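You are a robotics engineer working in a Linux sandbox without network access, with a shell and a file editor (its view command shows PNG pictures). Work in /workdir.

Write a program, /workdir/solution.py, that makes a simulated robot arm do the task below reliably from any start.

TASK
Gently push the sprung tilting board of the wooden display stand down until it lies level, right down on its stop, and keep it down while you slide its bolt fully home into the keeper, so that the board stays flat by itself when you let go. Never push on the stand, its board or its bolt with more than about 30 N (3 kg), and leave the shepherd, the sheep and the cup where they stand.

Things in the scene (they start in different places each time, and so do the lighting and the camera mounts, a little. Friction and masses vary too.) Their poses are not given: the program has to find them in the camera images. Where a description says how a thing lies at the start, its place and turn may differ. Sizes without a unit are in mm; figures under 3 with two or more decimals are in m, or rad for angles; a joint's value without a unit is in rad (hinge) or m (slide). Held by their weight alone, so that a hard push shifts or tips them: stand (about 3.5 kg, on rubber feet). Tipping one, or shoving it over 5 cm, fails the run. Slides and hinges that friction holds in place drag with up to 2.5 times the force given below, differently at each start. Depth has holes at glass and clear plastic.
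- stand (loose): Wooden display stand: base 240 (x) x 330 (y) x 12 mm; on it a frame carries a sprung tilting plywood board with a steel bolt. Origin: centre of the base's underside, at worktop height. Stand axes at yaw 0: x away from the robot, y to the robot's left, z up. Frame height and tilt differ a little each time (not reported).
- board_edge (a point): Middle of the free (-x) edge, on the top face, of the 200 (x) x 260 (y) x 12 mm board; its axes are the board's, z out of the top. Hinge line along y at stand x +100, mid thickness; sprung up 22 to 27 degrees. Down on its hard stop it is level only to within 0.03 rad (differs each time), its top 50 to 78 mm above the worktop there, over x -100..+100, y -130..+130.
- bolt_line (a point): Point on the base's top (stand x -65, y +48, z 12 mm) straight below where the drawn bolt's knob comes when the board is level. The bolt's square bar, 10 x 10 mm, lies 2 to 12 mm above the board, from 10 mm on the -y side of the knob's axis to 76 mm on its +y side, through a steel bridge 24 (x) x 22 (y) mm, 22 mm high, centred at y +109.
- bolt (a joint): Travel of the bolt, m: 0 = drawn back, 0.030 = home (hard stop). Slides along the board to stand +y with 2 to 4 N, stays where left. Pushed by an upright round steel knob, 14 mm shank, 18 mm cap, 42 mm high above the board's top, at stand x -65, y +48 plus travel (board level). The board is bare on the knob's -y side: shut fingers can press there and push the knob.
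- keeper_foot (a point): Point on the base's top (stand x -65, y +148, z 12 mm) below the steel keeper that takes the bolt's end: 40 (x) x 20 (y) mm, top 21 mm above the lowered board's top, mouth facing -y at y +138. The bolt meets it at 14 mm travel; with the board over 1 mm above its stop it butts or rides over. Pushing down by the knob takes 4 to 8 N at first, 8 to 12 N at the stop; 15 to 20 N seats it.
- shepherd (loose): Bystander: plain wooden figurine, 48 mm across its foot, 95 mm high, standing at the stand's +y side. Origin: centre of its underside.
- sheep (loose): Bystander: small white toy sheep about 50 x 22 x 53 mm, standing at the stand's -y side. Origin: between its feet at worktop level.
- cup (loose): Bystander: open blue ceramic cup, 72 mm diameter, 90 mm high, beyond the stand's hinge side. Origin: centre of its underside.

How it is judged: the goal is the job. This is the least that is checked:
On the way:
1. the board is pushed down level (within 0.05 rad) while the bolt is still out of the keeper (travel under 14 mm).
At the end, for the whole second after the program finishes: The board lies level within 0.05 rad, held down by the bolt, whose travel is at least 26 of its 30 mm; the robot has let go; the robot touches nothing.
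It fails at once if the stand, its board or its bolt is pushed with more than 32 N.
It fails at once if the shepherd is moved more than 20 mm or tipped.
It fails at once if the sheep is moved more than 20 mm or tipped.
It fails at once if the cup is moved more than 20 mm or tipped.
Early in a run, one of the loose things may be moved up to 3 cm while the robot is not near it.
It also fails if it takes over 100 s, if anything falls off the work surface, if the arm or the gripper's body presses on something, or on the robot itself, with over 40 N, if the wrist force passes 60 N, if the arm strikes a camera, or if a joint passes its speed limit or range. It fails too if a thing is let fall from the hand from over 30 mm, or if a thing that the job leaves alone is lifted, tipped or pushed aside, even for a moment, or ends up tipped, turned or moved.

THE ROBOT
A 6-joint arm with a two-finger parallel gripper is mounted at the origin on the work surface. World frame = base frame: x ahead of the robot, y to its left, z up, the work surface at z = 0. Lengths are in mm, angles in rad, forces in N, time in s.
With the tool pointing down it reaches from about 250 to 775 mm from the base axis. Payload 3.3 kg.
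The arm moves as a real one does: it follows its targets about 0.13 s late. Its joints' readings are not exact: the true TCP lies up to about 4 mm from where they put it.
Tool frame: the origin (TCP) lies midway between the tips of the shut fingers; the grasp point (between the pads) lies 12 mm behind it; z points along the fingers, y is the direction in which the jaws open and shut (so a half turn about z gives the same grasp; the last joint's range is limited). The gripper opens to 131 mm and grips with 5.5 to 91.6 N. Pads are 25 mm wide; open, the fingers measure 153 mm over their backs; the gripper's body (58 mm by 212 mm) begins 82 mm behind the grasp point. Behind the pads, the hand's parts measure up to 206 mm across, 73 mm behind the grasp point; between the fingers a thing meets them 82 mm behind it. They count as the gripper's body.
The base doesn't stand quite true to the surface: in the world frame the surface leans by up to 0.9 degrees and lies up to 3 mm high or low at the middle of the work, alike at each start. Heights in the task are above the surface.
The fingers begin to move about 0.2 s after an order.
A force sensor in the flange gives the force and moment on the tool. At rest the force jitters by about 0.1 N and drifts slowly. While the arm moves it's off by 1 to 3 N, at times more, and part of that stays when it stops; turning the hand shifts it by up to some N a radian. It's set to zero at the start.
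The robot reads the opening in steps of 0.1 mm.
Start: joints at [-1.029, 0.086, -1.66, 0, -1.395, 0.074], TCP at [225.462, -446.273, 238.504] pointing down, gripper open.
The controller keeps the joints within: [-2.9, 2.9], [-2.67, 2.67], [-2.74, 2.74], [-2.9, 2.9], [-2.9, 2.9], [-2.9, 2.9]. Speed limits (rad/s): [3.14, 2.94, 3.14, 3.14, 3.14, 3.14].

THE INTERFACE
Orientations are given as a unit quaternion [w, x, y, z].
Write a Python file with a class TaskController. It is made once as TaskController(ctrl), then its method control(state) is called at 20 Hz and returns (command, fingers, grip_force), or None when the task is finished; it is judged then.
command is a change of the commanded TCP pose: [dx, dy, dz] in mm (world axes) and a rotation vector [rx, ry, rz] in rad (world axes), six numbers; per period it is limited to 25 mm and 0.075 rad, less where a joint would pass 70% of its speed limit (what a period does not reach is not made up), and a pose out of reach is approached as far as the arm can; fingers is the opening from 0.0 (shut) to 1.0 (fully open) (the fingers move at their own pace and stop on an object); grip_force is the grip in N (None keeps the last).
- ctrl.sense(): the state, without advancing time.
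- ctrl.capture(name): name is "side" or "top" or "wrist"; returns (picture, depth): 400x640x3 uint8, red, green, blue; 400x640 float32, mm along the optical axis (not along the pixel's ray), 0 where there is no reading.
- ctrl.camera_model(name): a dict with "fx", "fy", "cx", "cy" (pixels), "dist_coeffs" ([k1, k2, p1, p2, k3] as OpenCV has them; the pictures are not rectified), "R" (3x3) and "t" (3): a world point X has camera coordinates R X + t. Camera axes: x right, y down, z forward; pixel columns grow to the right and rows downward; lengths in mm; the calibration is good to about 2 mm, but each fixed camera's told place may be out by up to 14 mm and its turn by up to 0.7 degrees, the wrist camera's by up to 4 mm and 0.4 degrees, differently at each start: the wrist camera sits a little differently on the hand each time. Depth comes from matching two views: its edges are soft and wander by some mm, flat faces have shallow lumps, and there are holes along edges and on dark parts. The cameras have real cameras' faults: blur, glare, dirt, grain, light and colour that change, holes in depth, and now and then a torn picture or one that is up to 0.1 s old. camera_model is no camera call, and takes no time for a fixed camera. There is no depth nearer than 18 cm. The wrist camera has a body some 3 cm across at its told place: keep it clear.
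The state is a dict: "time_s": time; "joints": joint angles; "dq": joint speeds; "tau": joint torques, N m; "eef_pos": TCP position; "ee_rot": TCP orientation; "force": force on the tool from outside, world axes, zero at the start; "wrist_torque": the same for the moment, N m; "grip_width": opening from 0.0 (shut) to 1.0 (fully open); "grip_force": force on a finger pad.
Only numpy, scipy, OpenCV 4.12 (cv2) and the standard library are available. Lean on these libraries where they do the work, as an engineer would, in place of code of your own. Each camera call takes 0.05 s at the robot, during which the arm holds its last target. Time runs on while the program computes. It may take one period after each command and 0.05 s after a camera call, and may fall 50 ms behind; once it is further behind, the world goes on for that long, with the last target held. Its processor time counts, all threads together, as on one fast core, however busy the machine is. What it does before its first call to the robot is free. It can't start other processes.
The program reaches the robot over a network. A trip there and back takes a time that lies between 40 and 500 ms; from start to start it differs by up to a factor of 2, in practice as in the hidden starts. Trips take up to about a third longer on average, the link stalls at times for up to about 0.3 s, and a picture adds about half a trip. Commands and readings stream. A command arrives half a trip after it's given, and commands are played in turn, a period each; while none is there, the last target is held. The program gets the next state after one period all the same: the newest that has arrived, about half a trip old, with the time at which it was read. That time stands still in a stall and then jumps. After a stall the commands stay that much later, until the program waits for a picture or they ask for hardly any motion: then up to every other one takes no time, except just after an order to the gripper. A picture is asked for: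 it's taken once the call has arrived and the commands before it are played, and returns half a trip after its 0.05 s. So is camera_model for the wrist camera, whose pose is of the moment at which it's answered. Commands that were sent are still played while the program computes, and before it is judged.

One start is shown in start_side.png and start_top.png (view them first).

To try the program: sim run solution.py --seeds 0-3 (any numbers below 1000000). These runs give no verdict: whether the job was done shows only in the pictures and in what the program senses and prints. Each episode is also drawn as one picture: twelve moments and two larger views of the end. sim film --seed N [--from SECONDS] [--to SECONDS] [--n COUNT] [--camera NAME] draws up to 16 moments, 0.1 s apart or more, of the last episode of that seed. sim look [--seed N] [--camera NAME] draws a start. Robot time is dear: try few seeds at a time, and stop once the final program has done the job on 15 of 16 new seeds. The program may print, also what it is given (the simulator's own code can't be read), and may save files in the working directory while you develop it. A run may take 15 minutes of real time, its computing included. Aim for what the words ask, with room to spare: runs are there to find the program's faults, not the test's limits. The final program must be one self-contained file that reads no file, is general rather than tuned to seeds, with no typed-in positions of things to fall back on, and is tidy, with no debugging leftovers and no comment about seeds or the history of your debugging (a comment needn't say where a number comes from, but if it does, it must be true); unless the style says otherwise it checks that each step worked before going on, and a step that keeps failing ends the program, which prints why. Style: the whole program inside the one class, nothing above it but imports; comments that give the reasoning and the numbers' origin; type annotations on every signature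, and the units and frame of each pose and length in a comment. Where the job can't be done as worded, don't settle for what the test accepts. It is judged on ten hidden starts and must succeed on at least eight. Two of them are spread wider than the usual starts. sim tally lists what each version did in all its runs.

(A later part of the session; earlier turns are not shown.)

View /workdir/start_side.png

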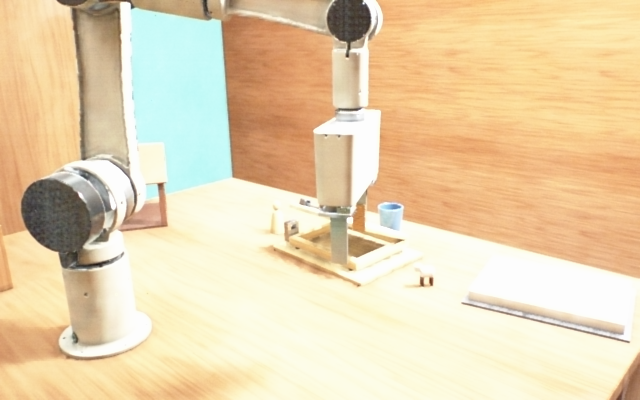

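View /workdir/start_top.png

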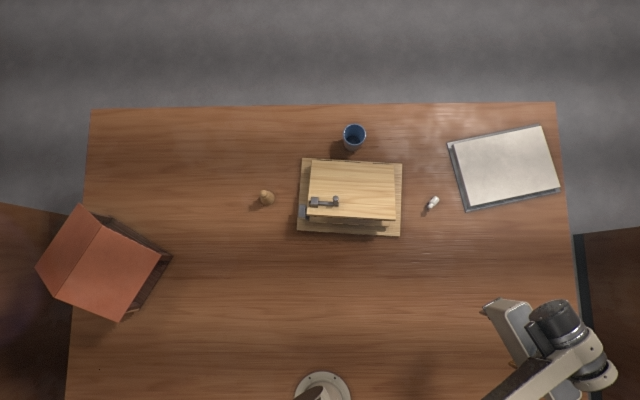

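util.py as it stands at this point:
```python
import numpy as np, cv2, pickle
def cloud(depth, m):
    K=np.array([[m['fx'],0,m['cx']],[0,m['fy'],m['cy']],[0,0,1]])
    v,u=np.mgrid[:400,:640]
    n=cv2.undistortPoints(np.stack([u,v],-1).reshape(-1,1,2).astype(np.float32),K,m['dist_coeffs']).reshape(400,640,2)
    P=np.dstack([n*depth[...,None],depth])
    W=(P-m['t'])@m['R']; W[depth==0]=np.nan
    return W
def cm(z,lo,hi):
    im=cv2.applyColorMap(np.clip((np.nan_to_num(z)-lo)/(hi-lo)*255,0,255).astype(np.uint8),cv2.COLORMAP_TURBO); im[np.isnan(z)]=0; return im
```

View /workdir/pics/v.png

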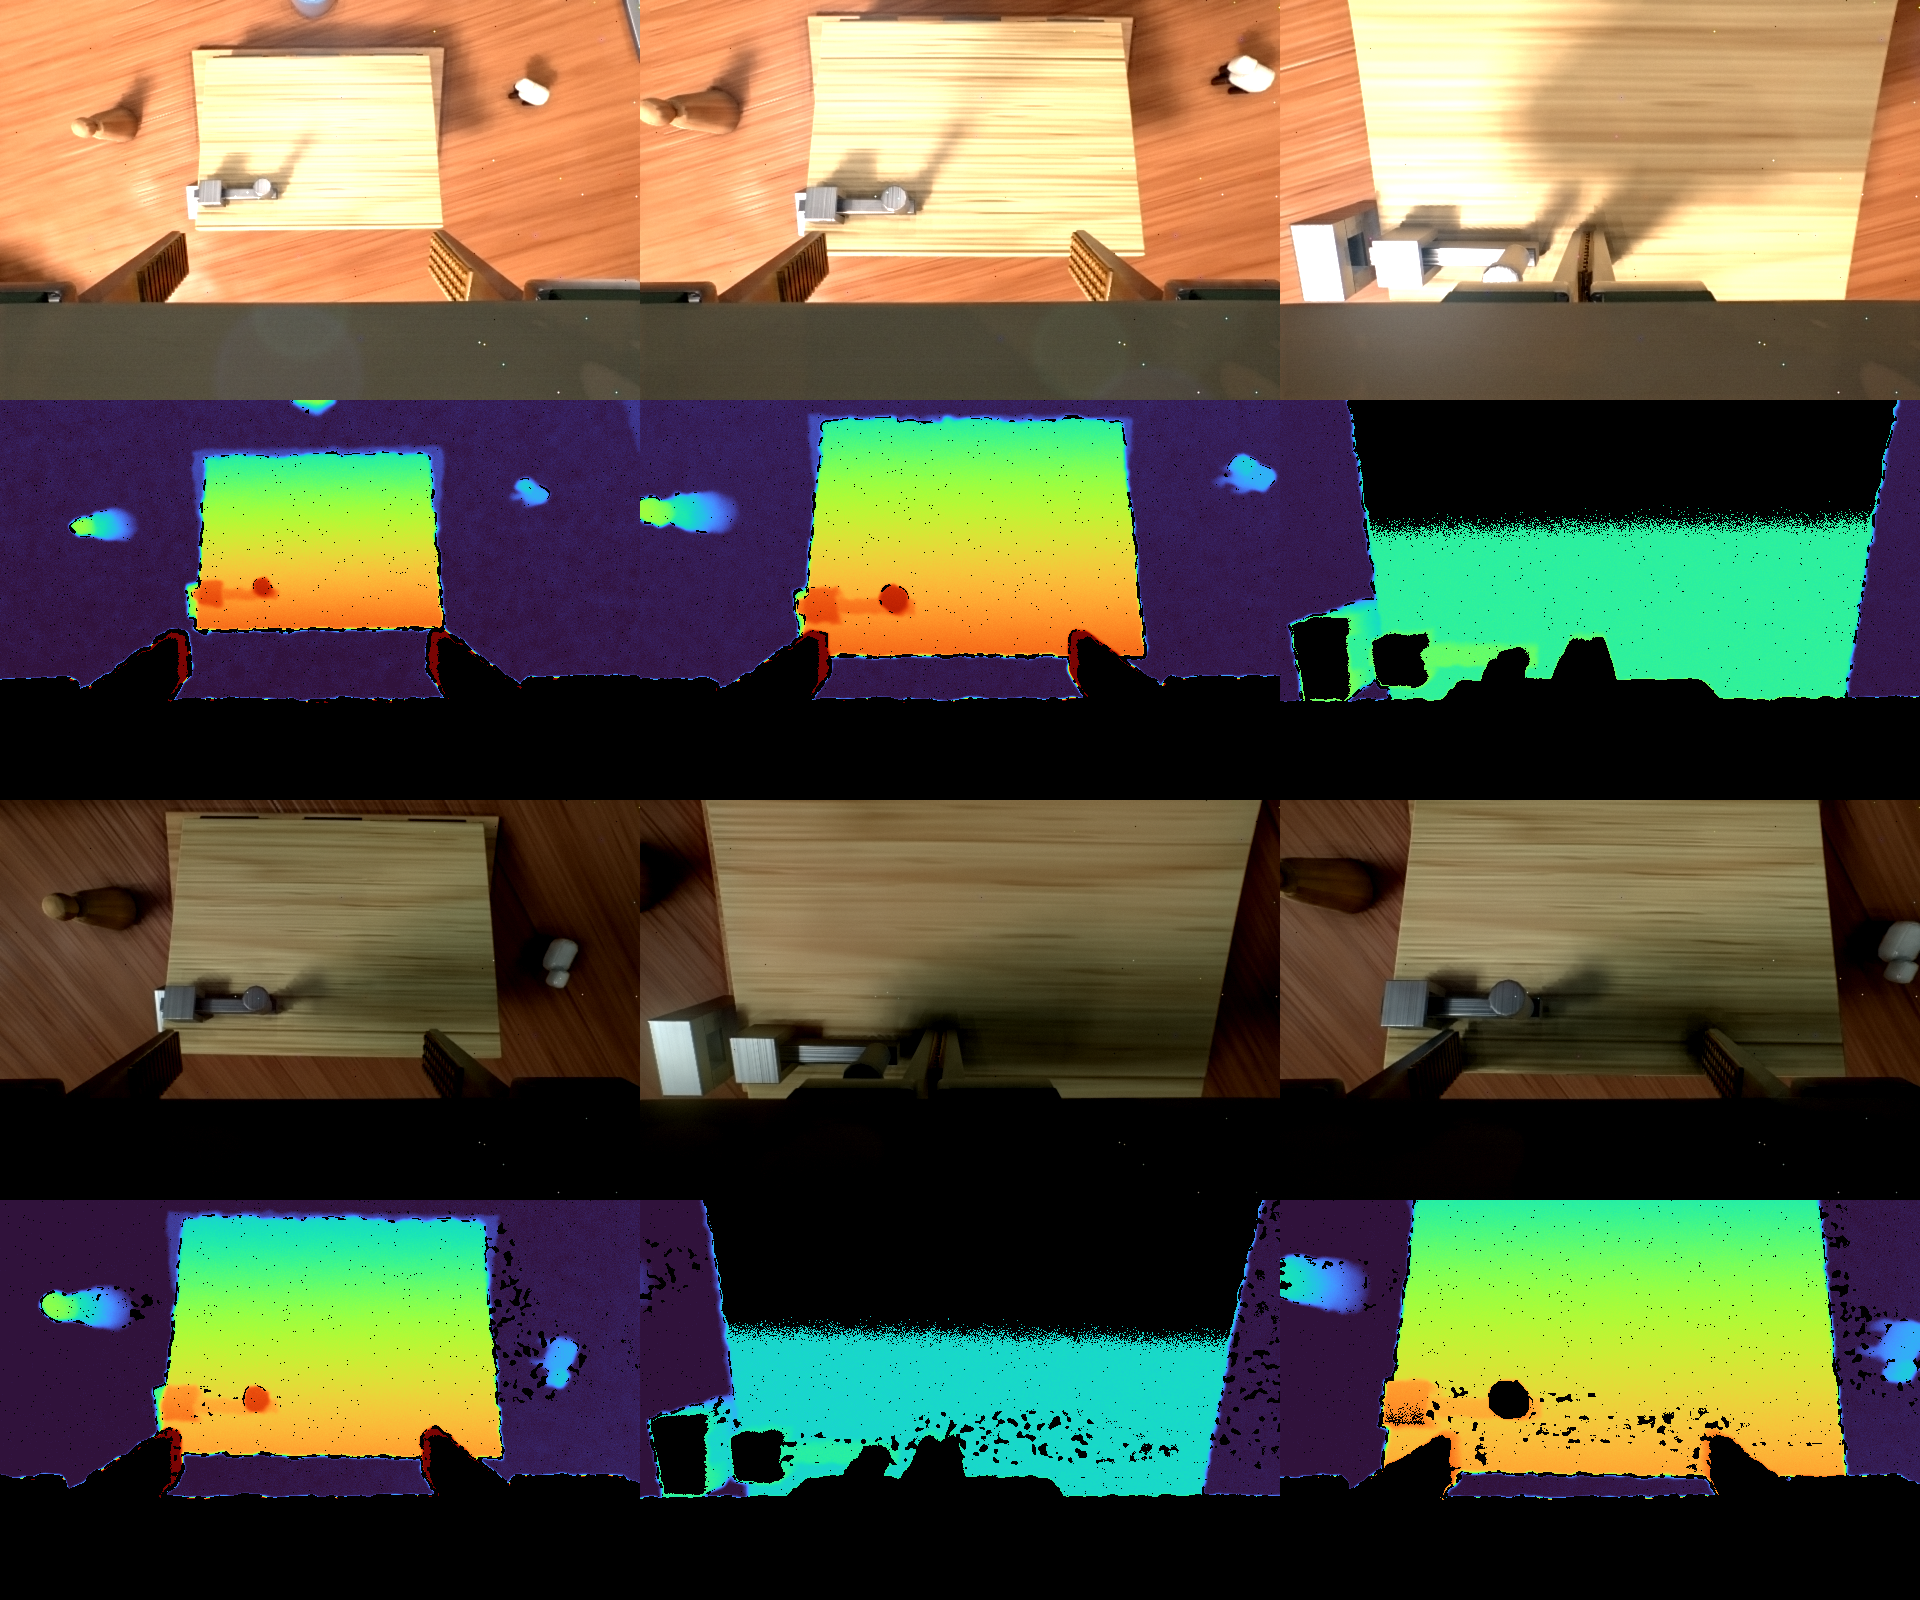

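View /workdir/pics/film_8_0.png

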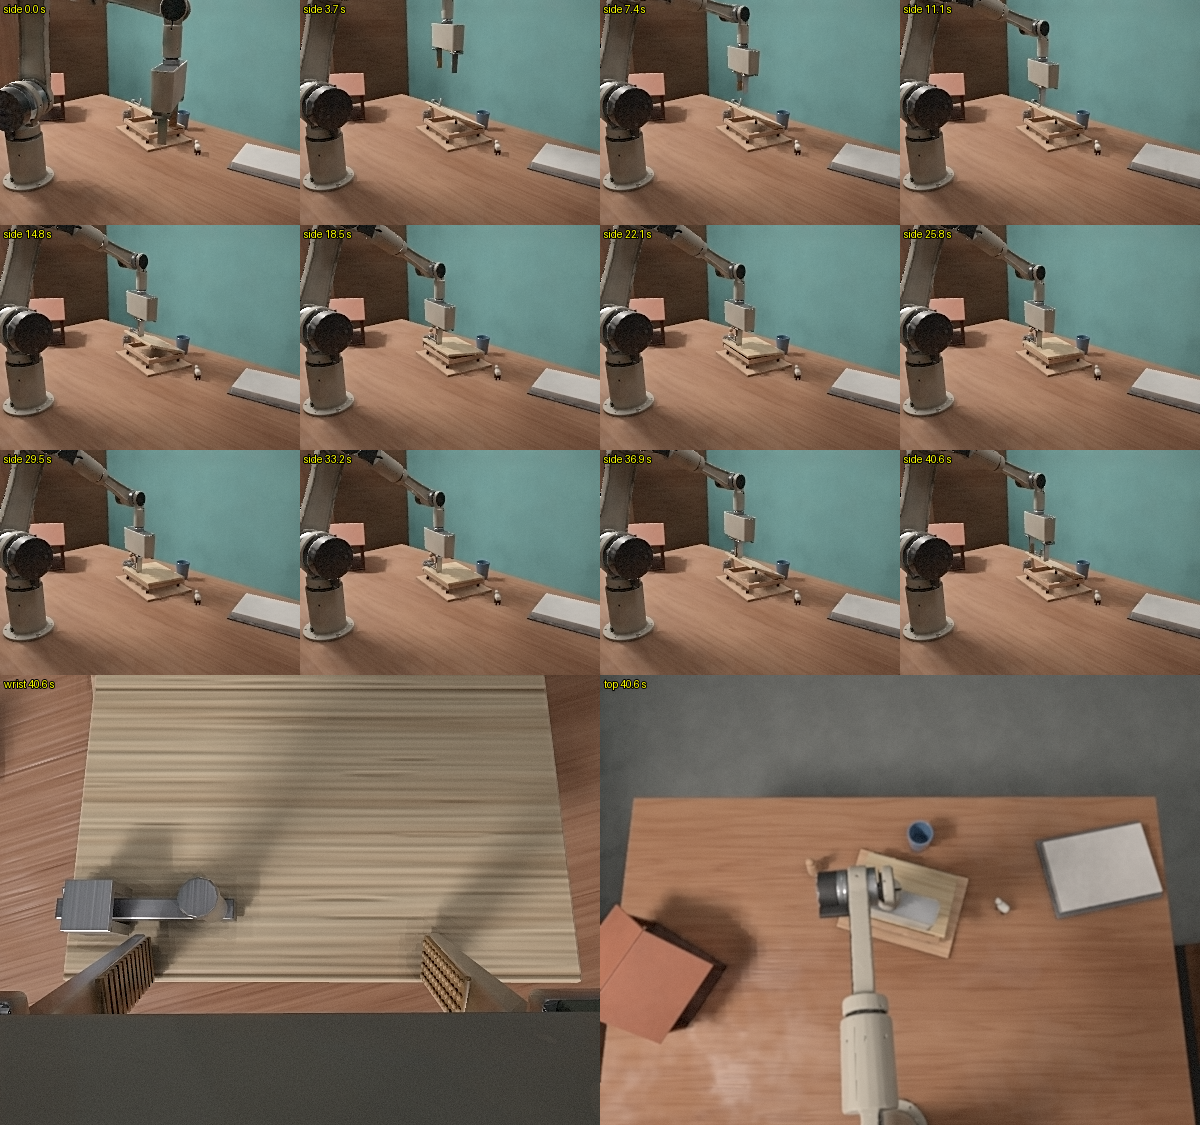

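```bash
cd /workdir; cat > kin.py <<'E'
from util import *
from scipy.spatial.transform import Rotation as Ro
from scipy.optimize import least_squares
np.set_printoptions(suppress=True,precision=2,linewidth=220)
def fk(q,P,sg=(1,1,-1,1,-1,1)):
    R=np.eye(3);p=np.zeros(3);A=[];O=[]
    offs=[[0,0,0],[P[0],0,P[1]],[P[2],P[7],P[3]],[P[4],0,0],[0,0,P[5]],[0,0,P[6]]]
    for i,ax in enumerate([2,1,1,2,1,2]):
        p=p+R@offs[i];a=np.eye(3)[ax]*sg[i];A.append(R@a);O.append(p);R=R@Ro.from_rotvec(a*q[i]).as_matrix()
    A=np.array(A);J=np.vstack([np.cross(A,p-np.array(O)).T,A.T])
    return p,R,J
if __name__=='__main__':
    D=[pickle.load(open(f'data/p1_{k}.pkl','rb')) for k in (38542,55869)]
    S=[st for d in D for _,st,_ in d['log'][:400:6]]
    r=least_squares(lambda P:np.concatenate([fk(s['joints'],P)[0]-s['eef_pos'] for s in S]),[0,250,0,400,0,400,300,0]);P=r.x
    print(P,abs(r.fun).max(),max((Ro.from_matrix(fk(s['joints'],P)[1]).inv()*Ro.from_quat(s['ee_rot'],scalar_first=True)).magnitude() for s in S))
    for d in D:
        h,F=d['frame'];Rt=F*[1,-1,-1]
        for i,(ph,st,p) in enumerate(d['log']):
            if st['time_s']>6.5 and i%(20 if ph=='seat' and st['time_s']<28 else 8)==0:
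                pp,R,J=fk(st['joints'],P)
                e=np.linalg.solve(J,np.r_[p-st['eef_pos'],(Ro.from_matrix(Rt)*Ro.from_quat(st['ee_rot'],scalar_first=True).inv()).as_rotvec()])
                print(ph,round(st['time_s'],1),'e',e*1e3,'dq',(st['dq']*1e3).round(),'tau',st['tau'],((st['force']-d['f0'])@F).round(1))
        print(st['joints'],'\n',J)
E
python3 kin.py
```

```text
[  0.12 280.93  -0.14 391.76   0.02 472.22 350.25 -36.96] 0.0817117951447699 3.141592653589793
 6.7 e [ 0.17  0.63 -0.08  0.43 -0.04  0.1 ] dq [ 1.  1.  1. -1.  1.  0.] tau [  6.94 -42.69  12.69  -2.1    1.92   0.35] [ 0.4  0.3 -0. ]
 7.1 e [ 0.19  0.68 -0.02  0.42 -0.05  0.06] dq [ 1. -1. -0.  0.  1. -1.] tau [  7.05 -42.68  12.68  -2.04   1.93   0.35] [ 0.2  0.4 -0.2]
 7.5 e [ 0.19  0.68 -0.03  0.42 -0.06  0.1 ] dq [ 1.  0.  0. -0.  1.  1.] tau [  7.18 -42.68  12.68  -1.99   1.94   0.35] [ 0.2  0.5 -0.2]
 7.9 e [ 0.2   0.71 -0.06  0.42 -0.06  0.1 ] dq [-0. -1.  1.  0.  0.  1.] tau [  7.17 -42.68  12.68  -1.99   1.93   0.36] [ 0.5 -0.1 -0. ]
 8.3 e [ 0.18  0.67 -0.06  0.4  -0.07  0.12] dq [ 1.  0. -1. -0.  1.  0.] tau [  7.17 -42.69  12.68  -1.98   1.92   0.36] [ 0.4  0.5 -0.2]
 9.4 e [ 0.19  3.09 -8.3   0.41 10.6   0.07] dq [-0. -2.  0.  0.  0.  0.] tau [  7.17 -42.68  12.68  -1.99   1.94   0.35] [ 0.5  0.4 -0.2]
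 9.9 e [  0.2   17.76 -54.18   0.36  69.42   0.12] dq [ -0.  -1. -51.  -0.  66.  -0.] tau [  7.23 -32.26  10.79  -1.96   2.12   0.35] [-0.1 -0.2  0.3]
 10.3 e [  0.19  21.99 -46.25   0.42  65.35   0.1 ] dq [  -0.   71. -128.    0.  175.   -1.] tau [  7.33 -16.62  12.08  -1.9    2.08   0.37] [-0.3 -0.2 -0.5]
 10.7 e [ 0.18  2.67 -3.42  0.42  6.01 -0.07] dq [ -1.  25. -41.   1.  64.  -0.] tau [  7.46 -19.88  13.55  -1.84   1.83   0.34] [1.  0.2 0.5]
 11.1 e [ 0.18  0.96 -0.3   0.4  -0.05 -0.07] dq [-0.  0.  1.  0. -0. -0.] tau [  7.58 -18.36  11.68  -1.8    1.94   0.27] [0.3 0.5 0.2]
arc 11.4 e [-0.9   5.41  4.94  0.41 -0.29 -1.11] dq [-0.  1.  0.  0.  0. -1.] tau [  7.67 -17.67  12.21  -1.77   1.91   0.24] [ 0.2 -0.1  0.1]
arc 11.9 e [-5.99 25.63 27.37  0.43 -1.22 -6.19] dq [-0. 27. -0.  0.  1.  0.] tau [  5.2  -13.5   20.08  -1.72   1.82  -0.06] [ 0.3 -0.2  0. ]
arc 12.3 e [ -1.3   -1.86 -13.33   0.4   10.79   1.16] dq [-20.  29.  31.  -1.  -0.  -6.] tau [ -6.48 -22.63  22.81  -1.66   0.64  -0.35] [-0.   0.5 -0.3]
arc 12.7 e [  2.4   -6.14 -20.94   0.42  15.1    3.24] dq [  0.  -1. -59.   0.  31.   0.] tau [ -5.29 -41.87  12.32  -1.61   1.96   0.31] [ 0.5 -0.2 -0. ]
arc 13.1 e [  4.11  -2.86 -18.01   0.42  14.71   2.33] dq [ -0. -12. -38.   1.  32.   6.] tau [  2.99 -43.4   11.8   -1.55   1.95   0.34] [ 0.7  0.6 -0.2]
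arc 13.4 e [  3.94  -1.74 -18.88   0.47  16.22   2.29] dq [ 10.  -8. -33.  -3.  36.   4.] tau [  7.5  -43.66  11.58  -1.52   1.86   0.36] [ 1.  -0.5  2.6]
arc 13.9 e [  2.96  -0.05 -17.27   1.62  14.93   1.96] dq [  6.  -3. -37.  -0.  33.   5.] tau [  9.91 -40.51   9.21  -0.45   1.75   0.4 ] [ 2.8 -3.6  4.8]
arc 14.3 e [  2.54   0.52 -15.88   1.64  14.42   1.81] dq [  4.  -1. -34.  -1.  32.   3.] tau [ 10.44 -40.53   8.95  -0.18   1.53   0.4 ] [ 3.9 -4.3  4.9]
arc 14.7 e [  2.5    1.44 -15.41   1.67  14.57   1.67] dq [  3.   1. -33.  -0.  31.   3.] tau [ 10.6  -40.28   8.7   -0.18   1.45   0.4 ] [ 4.1 -4.7  4.9]
arc 15.1 e [  2.4    2.71 -14.37   1.73  14.22   1.51] dq [  5.   0. -29.  -3.  33.   4.] tau [ 10.7  -38.23   8.45  -0.06   1.41   0.4 ] [ 4.2 -4.3  5.7]
arc 15.4 e [  2.41   4.66 -15.04   2.03  15.81   1.57] dq [  2.  -0. -29.  -1.  31.   4.] tau [ 10.77 -34.06   8.26   0.04   1.39   0.41] [ 4.7 -4.6  5.7]
arc 15.9 e [  2.19   7.35 -12.75   2.07  14.31   1.24] dq [  3.  -2. -27.  -0.  34.   3.] tau [ 10.88 -25.48   8.14   0.05   1.47   0.41] [ 4.5 -5.1  5.7]
arc 16.3 e [  2.14  10.71 -12.24   2.04  15.11   1.14] dq [  3.  -0. -24.   1.  31.   2.] tau [ 10.94 -15.35   8.19   0.06   1.64   0.42] [ 3.7 -5.7  6. ]
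arc 16.7 e [  1.97  12.63 -11.5    2.07  15.72   1.01] dq [  1.  10. -21.   1.  28.   1.] tau [ 10.96 -13.7    8.32   0.06   1.82   0.41] [ 3.2 -5.5  6.9]
arc 17.1 e [  1.81  13.71 -10.69   2.06  16.42   0.84] dq [  2.   9. -18.   1.  30.   1.] tau [ 10.96 -13.38   8.25   0.06   2.05   0.42] [ 2.9 -5.7  7.4]
arc 17.5 e [ 1.37 11.06 -4.77  2.09  8.29  0.4 ] dq [  0.  13. -19.  -1.  31.   2.] tau [ 10.92 -13.34   8.37   0.07   2.26   0.42] [ 2.1 -6.4  7.3]
arc 17.9 e [ 1.07  7.92 -0.28  2.08  1.01  0.11] dq [ 1.  1. -0.  1. -0. -1.] tau [ 10.91 -13.77   8.44   0.08   2.32   0.41] [ 1.6 -5.7  7.8]
seat 18.7 e [ 1.14  8.52 -1.01  2.07  2.31  0.17] dq [-0. -0. -1.  0. -1.  0.] tau [ 10.94 -13.34   8.22   0.07   2.42   0.41] [ 1.7 -6.   7.7]
seat 19.7 e [ 1.21  8.61 -0.96  2.02  2.44  0.24] dq [-1.  1. -2. -0.  3. -1.] tau [ 11.18 -13.5    8.46   0.08   2.41   0.46] [ 1.6 -5.1  7.9]
seat 20.7 e [ 1.14  8.62 -0.9   2.07  2.54  0.19] dq [-1.  1.  0.  1.  2. -1.] tau [ 10.99 -13.53   8.5    0.07   2.46   0.43] [ 1.8 -5.7  7.7]
seat 21.7 e [ 1.2   8.69 -0.87  2.04  2.71  0.09] dq [ 1.  1. -3.  0.  4. -1.] tau [ 11.18 -13.5    8.52   0.07   2.52   0.41] [ 1.2 -4.9  7.7]
seat 22.7 e [ 1.1   8.79 -0.89  2.08  2.93  0.19] dq [ 1.  2. -2. -0.  5. -2.] tau [ 10.83 -13.51   8.58   0.07   2.58   0.44] [ 1.4 -6.   8. ]
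seat 23.7 e [ 1.1   8.78 -0.78  2.08  2.94  0.08] dq [-0.  2.  0. -0.  2.  0.] tau [ 10.83 -13.53   8.59   0.07   2.64   0.41] [ 0.9 -6.4  8. ]
seat 24.7 e [ 1.06  8.95 -0.85  2.08  3.28  0.17] dq [ 1.  2. -2.  1.  5. -0.] tau [ 10.82 -13.53   8.63   0.08   2.7    0.44] [ 1.  -5.9  8.3]
seat 25.7 e [ 1.04  8.77 -0.66  2.07  3.11  0.23] dq [ 0.  2. -2. -1.  2. -0.] tau [ 10.81 -13.56   8.65   0.07   2.75   0.45] [ 0.9 -6.4  8.5]
seat 26.7 e [ 1.03  8.78 -0.55  2.07  3.19  0.07] dq [ 1.  2. -2. -1.  3. -0.] tau [ 10.82 -13.65   8.72   0.08   2.81   0.41] [ 0.5 -6.3  8.6]
seat 27.6 e [ 1.04  8.88 -0.6   2.04  3.46  0.12] dq [ 0.  2. -2. -0.  3.  1.] tau [ 10.82 -13.64   8.74   0.08   2.86   0.43] [ 0.3 -6.2  8.6]
seat 28.3 e [ 1.02  8.83 -0.52  2.1   3.4   0.13] dq [ 1.  2. -1.  1.  3.  1.] tau [ 10.82 -13.6    8.75   0.08   2.92   0.43] [-0.2 -6.4  8.8]
seat 28.7 e [ 1.    8.84 -0.46  2.08  3.42  0.12] dq [ 1.  2. -1. -1.  1. -1.] tau [ 10.75 -13.72   8.8    0.08   2.92   0.43] [ 0.4 -6.3  8.7]
seat 29.1 e [ 1.    9.23 -0.8   2.1   4.21  0.16] dq [ 1.  2. -0.  0.  0. -0.] tau [ 10.77 -12.17   8.04   0.08   3.31   0.44] [-0.8 -6.3 12.2]
seat 29.5 e [ 1.02  9.25 -0.92  2.06  4.35  0.14] dq [ 0.  1.  1. -0. -2. -1.] tau [ 10.78 -10.19   7.21   0.08   3.86   0.45] [-1.9 -6.9 16.2]
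seat 29.9 e [ 1.01  9.17 -0.9   2.09  4.24  0.12] dq [ 1.  0. -1.  0.  2. -2.] tau [10.79 -9.48  6.89  0.08  4.11  0.44] [-2.8 -6.8 17.6]
seat 30.1 e [ 1.02  9.14 -0.9   2.1   4.23  0.14] dq [ 1.  0. -0. -0.  0. -0.] tau [10.79 -9.47  6.87  0.08  4.11  0.45] [-2.8 -7.4 17.7]
seat 30.7 e [ 1.02  9.16 -0.88  2.11  4.26  0.12] dq [-1. -1. -1. -0.  1.  1.] tau [10.79 -9.47  6.87  0.07  4.1   0.44] [-2.7 -7.  17.5]
slide 31.8 e [2.75 9.8  0.1  2.08 3.9  1.92] dq [-0. -1.  0.  1.  1.  1.] tau [10.79 -9.47  6.88  0.09  4.12  0.45] [-2.5 -7.1 17.8]
slide 32.3 e [ 4.02 10.31  1.09  3.26  3.61  2.64] dq [ 5.  3.  1. -8.  0.  8.] tau [12.21 -8.97  8.69  0.84  3.95  0.41] [-2.3 -9.2 19.1]
slide 32.7 e [ 4.26 10.42  1.89  5.64  3.43  2.07] dq [ 3.  1.  2. -4. -2.  6.] tau [14.13 -7.   11.29  2.09  3.67  0.43] [ -1.8 -13.2  22.7]
slide 33.0 e [ 3.24 10.11  1.69  7.31  3.62  0.37] dq [ 2. -0. -1. -3. -0.  2.] tau [15.52 -6.13 13.26  2.95  3.4   0.42] [ -2.2 -16.   25. ]
slide 33.5 e [ 3.16 10.11  1.69  7.47  3.66  0.14] dq [-1. -0.  1.  0.  0. -0.] tau [15.67 -6.02 13.36  2.98  3.37  0.43] [ -2.2 -15.9  25.3]
out 34.6 e [ 1.02  8.22  1.18  7.48  2.27 -2.03] dq [ 0.  0.  1.  1.  1. -0.] tau [15.67 -6.03 13.35  2.97  3.37  0.44] [ -2.  -16.2  25.2]
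out 35.0 e [-1.87  4.33  1.33  7.47 -1.7  -4.89] dq [ 1.  1. -1. -0.  2. -9.] tau [  8.76 -15.62  12.09   2.97   2.58  -0.32] [ -2.  -16.1  25.1]
out 35.4 e [ -1.86 -23.61  19.16   7.63 -47.57  -2.21] dq [ 0. -0.  0.  0. -0. -2.] tau [  3.69 -28.92  12.33   2.98   0.75  -0.29] [ -1.8 -15.1  25.2]
out 35.8 e [ -1.96 -49.29  40.77   6.74 -96.02  -2.41] dq [   1.  -86.   64.    5. -139.    0.] tau [  3.72 -40.98  18.63   2.56  -3.94  -0.3 ] [ 7.6 -2.8  5.7]
out 36.2 e [ -2.01 -24.09  31.25   4.54 -62.61  -2.05] dq [   0.  -78.   84.    2. -165.    0.] tau [  3.72 -38.63  19.38   1.47  -4.16  -0.31] [ 6.3 -0.4  3.5]
out 36.6 e [ -2.02  -0.92   7.63   4.23 -15.22  -1.8 ] dq [ -0. -25.  32.  -1. -55.  -1.] tau [  3.71 -37.53  19.59   1.33  -3.77  -0.32] [6.1 0.7 2.9]
out 37.0 e [-2.02  0.98  3.52  1.45 -3.58 -0.9 ] dq [  0.  -1.  21.  11. -14.  -5.] tau [ -0.05 -38.77  21.82   0.69  -2.58  -0.35] [2.9 1.1 3.9]
out 37.4 e [-2.05  0.98  0.43 -0.26 -1.06 -0.02] dq [ 0.  0.  2.  1. -4. -0.] tau [ -8.07 -37.86  21.24   0.07  -2.95  -0.27] [2.5 3.3 3.9]
out 37.8 e [-0.4   0.97  0.22 -0.63 -0.37  0.01] dq [-3. -1. -2.  1. -0. -0.] tau [ -8.89 -36.98  21.17  -0.1   -3.02  -0.27] [2.1 4.2 4. ]
out 38.2 e [ 0.18  0.99  0.23 -0.61 -0.27  0.01] dq [ 0. -0.  0. -0. -1.  1.] tau [ -8.94 -35.93  21.21  -0.1   -3.05  -0.27] [2.3 4.5 4.2]
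[ 0.09  0.3  -1.61  0.   -1.24  0.37] 
 [[ -10.99 -129.99  503.38  -28.02  348.99    0.  ]
 [ 561.87  -11.08   42.9   329.55   29.67   -0.  ]
 [   0.   -560.65  446.43    0.19    0.36    0.  ]
 [   0.     -0.08    0.08    0.94    0.08    0.  ]
 [   0.      1.     -1.      0.08   -1.      0.  ]
 [   1.      0.      0.     -0.33   -0.     -1.  ]]
 6.8 e [-10.12  -3.94 -62.26  -0.2   65.49  -9.98] dq [ -37.   -0. -431.    0.  380.  -67.] tau [ -6.27 -38.91  21.76   0.49   1.72  -0.36] [-0.5  0.5 -3.3]
 8.0 e [ 0.69  0.83  0.07 -0.54 -0.02  0.83] dq [ 0. -0.  0. -0.  1.  1.] tau [ -6.84 -41.4   12.57   0.28   1.94  -0.35] [ 0.3 -0.1  0.1]
 8.4 e [ 0.69  0.86  0.1  -0.5  -0.01  0.81] dq [-1.  1. -1.  1. -1. -0.] tau [ -6.83 -41.41  12.57   0.25   1.93  -0.34] [ 0.1  0.2 -0.1]
 8.8 e [ 0.71  0.86  0.11 -0.54 -0.01  0.82] dq [-0.  1.  0. -2.  1. -1.] tau [ -6.84 -41.41  12.56   0.2    1.94  -0.34] [-0.   0.1 -0.4]
 9.2 e [ 0.7   0.85  0.1  -0.5  -0.03  0.82] dq [ 1.  0. -1.  1. -1.  0.] tau [ -6.83 -41.42  12.56   0.19   1.94  -0.34] [ 0.2 -0.2 -0. ]
 9.6 e [ 0.69  0.84  0.1  -0.52 -0.01  0.8 ] dq [-1.  0.  1. -0. -0. -0.] tau [ -6.84 -41.41  12.56   0.19   1.94  -0.34] [ 0.3 -0.  -0.2]
 10.8 e [ 0.7   3.69 -7.73 -0.5  10.66  0.8 ] dq [ 0. -1.  1.  1. -1. -1.] tau [ -6.83 -41.41  12.56   0.2    1.94  -0.34] [-0.   0.1 -0. ]
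 11.2 e [  0.68  21.09 -51.25  -0.5   69.69   0.77] dq [ -0.   0. -45.   1.  58.   1.] tau [ -6.8  -29.9   11.43   0.17   2.02  -0.34] [0.1 0.  0. ]
 11.6 e [  0.68  23.62 -41.64  -0.48  63.64   0.8 ] dq [   0.   71. -108.    1.  156.   -1.] tau [ -6.75 -17.06  12.84   0.16   2.05  -0.36] [-0.5  0.4 -0.3]
 12.1 e [ 0.7   4.87 -5.76 -0.48  9.82  0.81] dq [ -0.  29. -46.  -1.  85.  -0.] tau [ -6.68 -16.57  11.98   0.14   1.89  -0.39] [ 0.3 -0.6 -0.1]
 12.4 e [ 0.67  1.08  0.02 -0.54 -0.    0.94] dq [-1.  0.  1.  0. -1.  1.] tau [ -6.63 -17.35  11.99   0.12   1.93  -0.31] [ 0.2 -0.3  0.2]
arc 12.8 e [ 2.32  4.78  3.7  -0.52 -0.01  2.56] dq [ 0. -1. -1.  1.  0.  0.] tau [ -6.56 -16.77  11.19   0.1    1.94  -0.25] [ 0.4 -0.1  0.3]
arc 13.2 e [10.1  22.07 21.93 -0.49  0.17 10.36] dq [-1. 17.  0. -0.  1. -1.] tau [ -3.73 -13.33  16.34   0.07   1.93   0.03] [ 0.6 -0.3  0.5]
arc 13.6 e [ 4.35  5.53 -4.12 -0.49 11.86  1.27] dq [32. 56. 74. -1.  1. 24.] tau [  7.76 -18.02  24.01   0.05   1.95   0.35] [-0.1 -0.4  0.2]
arc 14.1 e [ -3.73  -2.3  -20.89  -0.48  15.36  -3.9 ] dq [ -2.  -1. -55.   1.  29. -17.] tau [  2.89 -27.89  11.2    0.02   1.95  -0.35] [ 0.1 -0.6  0.2]
arc 14.4 e [ -5.81  -2.85 -17.38  -0.49  16.13  -2.87] dq [-12.  -1. -35.  -1.  29.  -8.] tau [ -7.41 -44.81  11.82   0.01   1.93  -0.35] [ 0.5  0.  -0.7]
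arc 14.8 e [ -3.21   0.38 -17.69  -0.48  17.52  -2.8 ] dq [-10.  -4. -32.   0.  30.  -8.] tau [ -6.76 -42.38  11.59  -0.01   1.95  -0.34] [ 0.4 -0.2 -0.3]
arc 15.2 e [ -3.07   2.07 -17.7   -0.55  17.84  -2.64] dq [ -6.  -1. -33.   1.  32.  -6.] tau [ -8.27 -38.63   9.71  -0.07   1.76  -0.37] [2.  1.5 3.3]
arc 15.6 e [ -2.35   3.48 -14.89  -0.84  15.88  -1.99] dq [ -6.  -0. -29.  -0.  29.  -6.] tau [ -8.98 -31.12   8.93  -0.45   1.22  -0.37] [3.8 1.9 2.8]
arc 16.0 e [ -2.26   5.51 -14.53  -0.9   16.49  -1.87] dq [ -5.  -0. -27.  -1.  32.  -5.] tau [ -9.48 -22.38   8.53  -0.63   0.98  -0.38] [5.  2.4 3.2]
arc 16.4 e [ -2.17   8.16 -14.18  -1.12  17.04  -1.68] dq [ -6.   0. -25.   2.  30.  -4.] tau [ -9.58 -15.14   8.38  -0.76   1.02  -0.38] [5.1 2.2 3.5]
arc 16.9 e [ -1.73   9.54 -12.3   -1.22  15.9   -1.24] dq [ -5.   8. -24.   1.  30.  -5.] tau [ -9.69 -13.96   8.19  -0.81   1.07  -0.38] [5.3 2.5 3.6]
arc 17.2 e [ -1.54  10.56 -11.88  -1.26  16.53  -1.  ] dq [ -3.   8. -23.  -2.  30.  -3.] tau [ -9.69 -13.74   8.02  -0.81   1.14  -0.38] [5.2 2.5 4.2]
arc 17.6 e [ -1.29  11.67 -11.41  -1.23  17.15  -0.76] dq [ -3.   8. -21.   1.  32.  -3.] tau [ -9.63 -13.55   7.86  -0.8    1.21  -0.38] [5.  2.9 4.4]
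arc 18.0 e [ -1.11  13.13 -11.48  -1.23  18.81  -0.62] dq [ -3.  11. -18.  -0.  30.  -3.] tau [ -9.54 -13.4    7.76  -0.79   1.29  -0.39] [5.  2.6 5. ]
arc 18.4 e [-0.45 12.5  -8.18 -1.2  15.05 -0.05] dq [ -4.  14. -17.  -0.  31.  -3.] tau [ -9.39 -13.23   7.62  -0.78   1.41  -0.38] [4.3 2.9 6. ]
arc 18.9 e [ 0.44  6.97 -1.06 -1.24  2.61  0.82] dq [ -3.  14. -14.   1.  28.  -2.] tau [ -9.17 -13.76   7.79  -0.78   1.46  -0.38] [4.3 2.2 6.2]
arc 19.2 e [ 0.61  5.76  0.13 -1.23  0.24  0.98] dq [-0.  0. -0.  0. -1. -0.] tau [ -9.19 -13.56   7.55  -0.77   1.51  -0.38] [3.4 2.2 5.9]
seat 19.8 e [ 0.49  6.43 -0.52 -1.24  1.6   0.89] dq [-1.  0.  1. -1. -1. -0.] tau [ -9.21 -13.39   7.48  -0.77   1.54  -0.38] [3.5 2.3 6. ]
seat 20.9 e [ 0.57  6.59 -0.57 -1.22  1.82  0.89] dq [-0.  2. -1.  2.  2. -1.] tau [ -9.08 -13.3    7.54  -0.77   1.55  -0.38] [3.2 2.5 6.1]
seat 21.8 e [ 0.56  6.65 -0.57 -1.25  1.93  0.88] dq [-1.  2. -3.  0.  7. -1.] tau [ -9.11 -13.17   7.48  -0.77   1.6   -0.38] [3.4 2.4 6.7]
seat 22.8 e [ 0.62  6.66 -0.53 -1.19  1.9   0.94] dq [-1.  1. -1.  1.  4.  1.] tau [ -9.04 -13.26   7.5   -0.77   1.62  -0.37] [3.5 2.5 6.7]
seat 23.8 e [ 0.63  6.81 -0.58 -1.24  2.15  0.8 ] dq [ 1.  0. -3.  1.  3.  1.] tau [ -8.99 -13.21   7.48  -0.77   1.65  -0.42] [3.4 2.4 6.6]
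seat 24.8 e [ 0.65  6.83 -0.52 -1.19  2.2   0.88] dq [-0.  2. -2. -2.  3.  0.] tau [ -8.93 -13.24   7.48  -0.76   1.67  -0.41] [3.3 2.4 6.6]
seat 25.9 e [ 0.69  6.75 -0.41 -1.2   2.09  0.93] dq [ 0.  4. -1.  1.  3. -1.] tau [ -8.86 -13.28   7.47  -0.77   1.71  -0.39] [3.6 2.1 6.7]
seat 26.8 e [ 0.74  6.78 -0.41 -1.21  2.22  0.82] dq [ 1.  3. -1.  1.  5.  1.] tau [ -8.81 -13.23   7.46  -0.76   1.75  -0.41] [2.4 2.3 6.9]
seat 27.8 e [ 0.76  6.8  -0.34 -1.16  2.21  0.92] dq [ 0.  1. -2.  0.  3.  1.] tau [ -8.75 -13.23   7.45  -0.76   1.78  -0.39] [2.6 2.5 7.3]
seat 28.1 e [ 0.77  6.76 -0.33 -1.17  2.14  0.92] dq [-1.  1. -2. -0.  2.  0.] tau [ -8.73 -13.33   7.48  -0.76   1.77  -0.39] [2.9 2.1 6.9]
seat 28.4 e [ 0.8   6.81 -0.32 -1.2   2.21  0.88] dq [ 0.  2. -2. -1.  5.  1.] tau [ -8.71 -13.27   7.45  -0.76   1.8   -0.4 ] [2.6 2.1 7.1]
seat 28.8 e [ 0.8   6.82 -0.31 -1.18  2.29  0.88] dq [-0.  2. -1.  0.  2. -1.] tau [ -8.69 -13.21   7.44  -0.75   1.81  -0.41] [2.6 2.1 6.8]
seat 29.2 e [ 0.81  6.84 -0.3  -1.17  2.34  1.  ] dq [ 0.  2. -1. -1.  3.  1.] tau [ -8.62 -13.22   7.44  -0.76   1.84  -0.36] [2.4 1.8 6.9]
seat 29.6 e [ 0.84  6.92 -0.32 -1.16  2.41  0.99] dq [ 0.  1. -1.  0.  1.  2.] tau [ -8.64 -13.31   7.46  -0.76   1.84  -0.36] [2.4 2.2 7. ]
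seat 30.0 e [ 0.85  6.91 -0.28 -1.17  2.41  0.98] dq [-0.  2.  1. -1.  2. -0.] tau [ -8.61 -13.21   7.43  -0.76   1.86  -0.37] [2.2 2.3 6.8]
seat 30.4 e [ 0.86  7.07 -0.37 -1.2   2.7   1.  ] dq [ 0.  2. -1. -0.  3. -1.] tau [ -8.6  -13.05   7.4   -0.76   1.89  -0.38] [2.4 2.2 7.5]
seat 30.8 e [ 0.85  7.09 -0.37 -1.17  2.7   1.  ] dq [-0.  1.  1. -1.  2.  1.] tau [ -8.62 -13.08   7.41  -0.75   1.91  -0.38] [2.1 2.1 7.3]
seat 31.2 e [ 0.85  7.02 -0.33 -1.12  2.67  1.01] dq [-0.  1. -1.  1.  0. -1.] tau [ -8.63 -12.6    7.2   -0.75   2.04  -0.38] [1.3 2.3 8.8]
seat 31.6 e [ 0.84  7.52 -0.77 -1.16  3.64  0.97] dq [ 1.  1. -0. -0.  0. -1.] tau [ -8.64 -10.61   6.3   -0.76   2.6   -0.39] [ 0.3  3.2 13.3]
seat 32.0 e [ 0.87  7.21 -0.77 -1.13  3.48  1.  ] dq [-0.  1. -0.  0. -1. -1.] tau [-8.64 -8.72  5.46 -0.75  3.18 -0.38] [-1.3  4.1 17.3]
seat 32.4 e [ 0.84  7.21 -0.78 -1.11  3.45  1.01] dq [ 0.  0. -0.  1. -1.  2.] tau [-8.65 -8.56  5.41 -0.75  3.25 -0.38] [-1.4  4.2 17.4]
seat 32.8 e [ 0.83  7.19 -0.77 -1.13  3.49  0.98] dq [-0. -1.  1.  1.  0. -0.] tau [-8.64 -8.56  5.41 -0.75  3.25 -0.39] [-1.6  4.4 17.5]
slide 34.1 e [ 1.3   6.76 -1.31 -1.11  3.58  1.44] dq [ 0. -0. -1. -1. -1.  0.] tau [-8.64 -8.56  5.41 -0.76  3.25 -0.38] [-1.7  4.2 17.6]
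slide 34.5 e [ 3.11  5.1  -3.44 -1.16  3.96  3.27] dq [ 0. -1. -3. -0.  3. -0.] tau [ -7.44 -10.24   4.88  -0.75   3.29  -0.28] [-0.8  4.  18.1]
slide 34.9 e [ 4.92  3.33 -4.81 -1.13  3.21  5.12] dq [ 0. -0. -3. -2.  4. -1.] tau [ -3.21 -16.58   2.19  -0.76   2.92   0.37] [-0.5  3.8 24.7]
slide 35.3 e [ 5.18  3.16 -4.46 -1.1   2.26  3.49] dq [-1. -0.  0. -1.  1.  5.] tau [  1.53 -24.33  -0.89  -0.75   2.57   0.41] [ 0.3  3.6 31.2]
slide 35.7 e [ 5.17  3.17 -4.31 -1.04  2.13  2.99] dq [ 0. -1. -1. -1.  0.  1.] tau [  1.76 -25.    -1.39  -0.75   2.52   0.41] [ 0.3  3.6 32.4]
out 36.9 e [ 4.39  3.42 -3.14 -1.07  1.17  2.18] dq [-1.  0. -0. -0.  2. -1.] tau [  1.76 -25.    -1.38  -0.75   2.52   0.41] [ 0.4  3.7 32.4]
out 37.3 e [ 0.6   4.63  2.56 -1.08 -3.3  -1.57] dq [-0.  0.  0.  0. -1.  0.] tau [  0.34 -24.36  -0.01  -0.76   2.29   0.31] [ 0.5  3.6 32.2]
out 37.7 e [  0.62 -16.32  13.85  -1.09 -35.54   0.4 ] dq [-0. -1.  0.  1. -1. -6.] tau [ -8.97 -19.68  11.37  -0.75  -0.2   -0.32] [ 0.6  3.5 32.1]
out 38.1 e [  0.8  -54.74  35.91  -1.19 -94.16   1.26] dq [  -3.  -67.   40.    2. -123.   -0.] tau [ -8.24 -42.84  18.21  -0.76  -4.23  -0.32] [ 6.2 -0.8  6.1]
out 38.5 e [  0.83 -44.76  39.71  -1.24 -86.54   1.24] dq [   0. -103.   82.    0. -185.   -1.] tau [ -8.64 -39.62  19.78  -0.8   -3.78  -0.31] [ 6.6 -0.5  3.5]
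out 38.9 e [  0.84  -9.64  15.01  -1.18 -25.27   1.15] dq [  -1.  -58.   75.    1. -150.    2.] tau [ -8.55 -38.57  21.42  -0.95  -3.43  -0.27] [ 4.6 -0.   1.6]
out 39.3 e [ 0.92  0.42  1.37 -1.15 -1.5   1.14] dq [ -2.  -2.   2.  -2. -22.  -0.] tau [ -8.05 -39.36  21.53  -1.58  -3.11  -0.14] [ 2.5 -0.2  3. ]
out 39.7 e [ 1.02  0.89  0.5  -1.19  0.76  1.13] dq [ 0. -0. -0. -1.  1.  1.] tau [ -6.55 -39.13  22.65  -2.21  -1.64   0.01] [1.5 1.4 3. ]
out 40.1 e [ 0.99  0.97  0.47 -1.2   0.78  1.13] dq [ 0.  0. -0. -0. -2.  1.] tau [ -5.43 -39.25  23.26  -2.84  -0.83   0.16] [1.5 2.7 3. ]
out 40.5 e [ 0.98  0.96  0.37 -0.9   0.82  1.17] dq [-0. -0.  5.  0. -1.  0.] tau [ -4.24 -39.27  23.39  -3.2    0.05   0.32] [2.1 3.  2.4]
[ 0.38  0.28 -1.65  0.   -1.2  -0.58] 
 [[-171.5  -132.82  481.83 -122.1   324.92    0.  ]
 [ 523.83  -53.51  194.11  303.37  130.77    0.  ]
 [   0.   -549.86  440.78    0.28   -0.08   -0.  ]
 [   0.     -0.37    0.37    0.87    0.37   -0.  ]
 [   0.      0.93   -0.93    0.35   -0.93    0.  ]
 [   1.      0.      0.     -0.36   -0.     -1.  ]]
```

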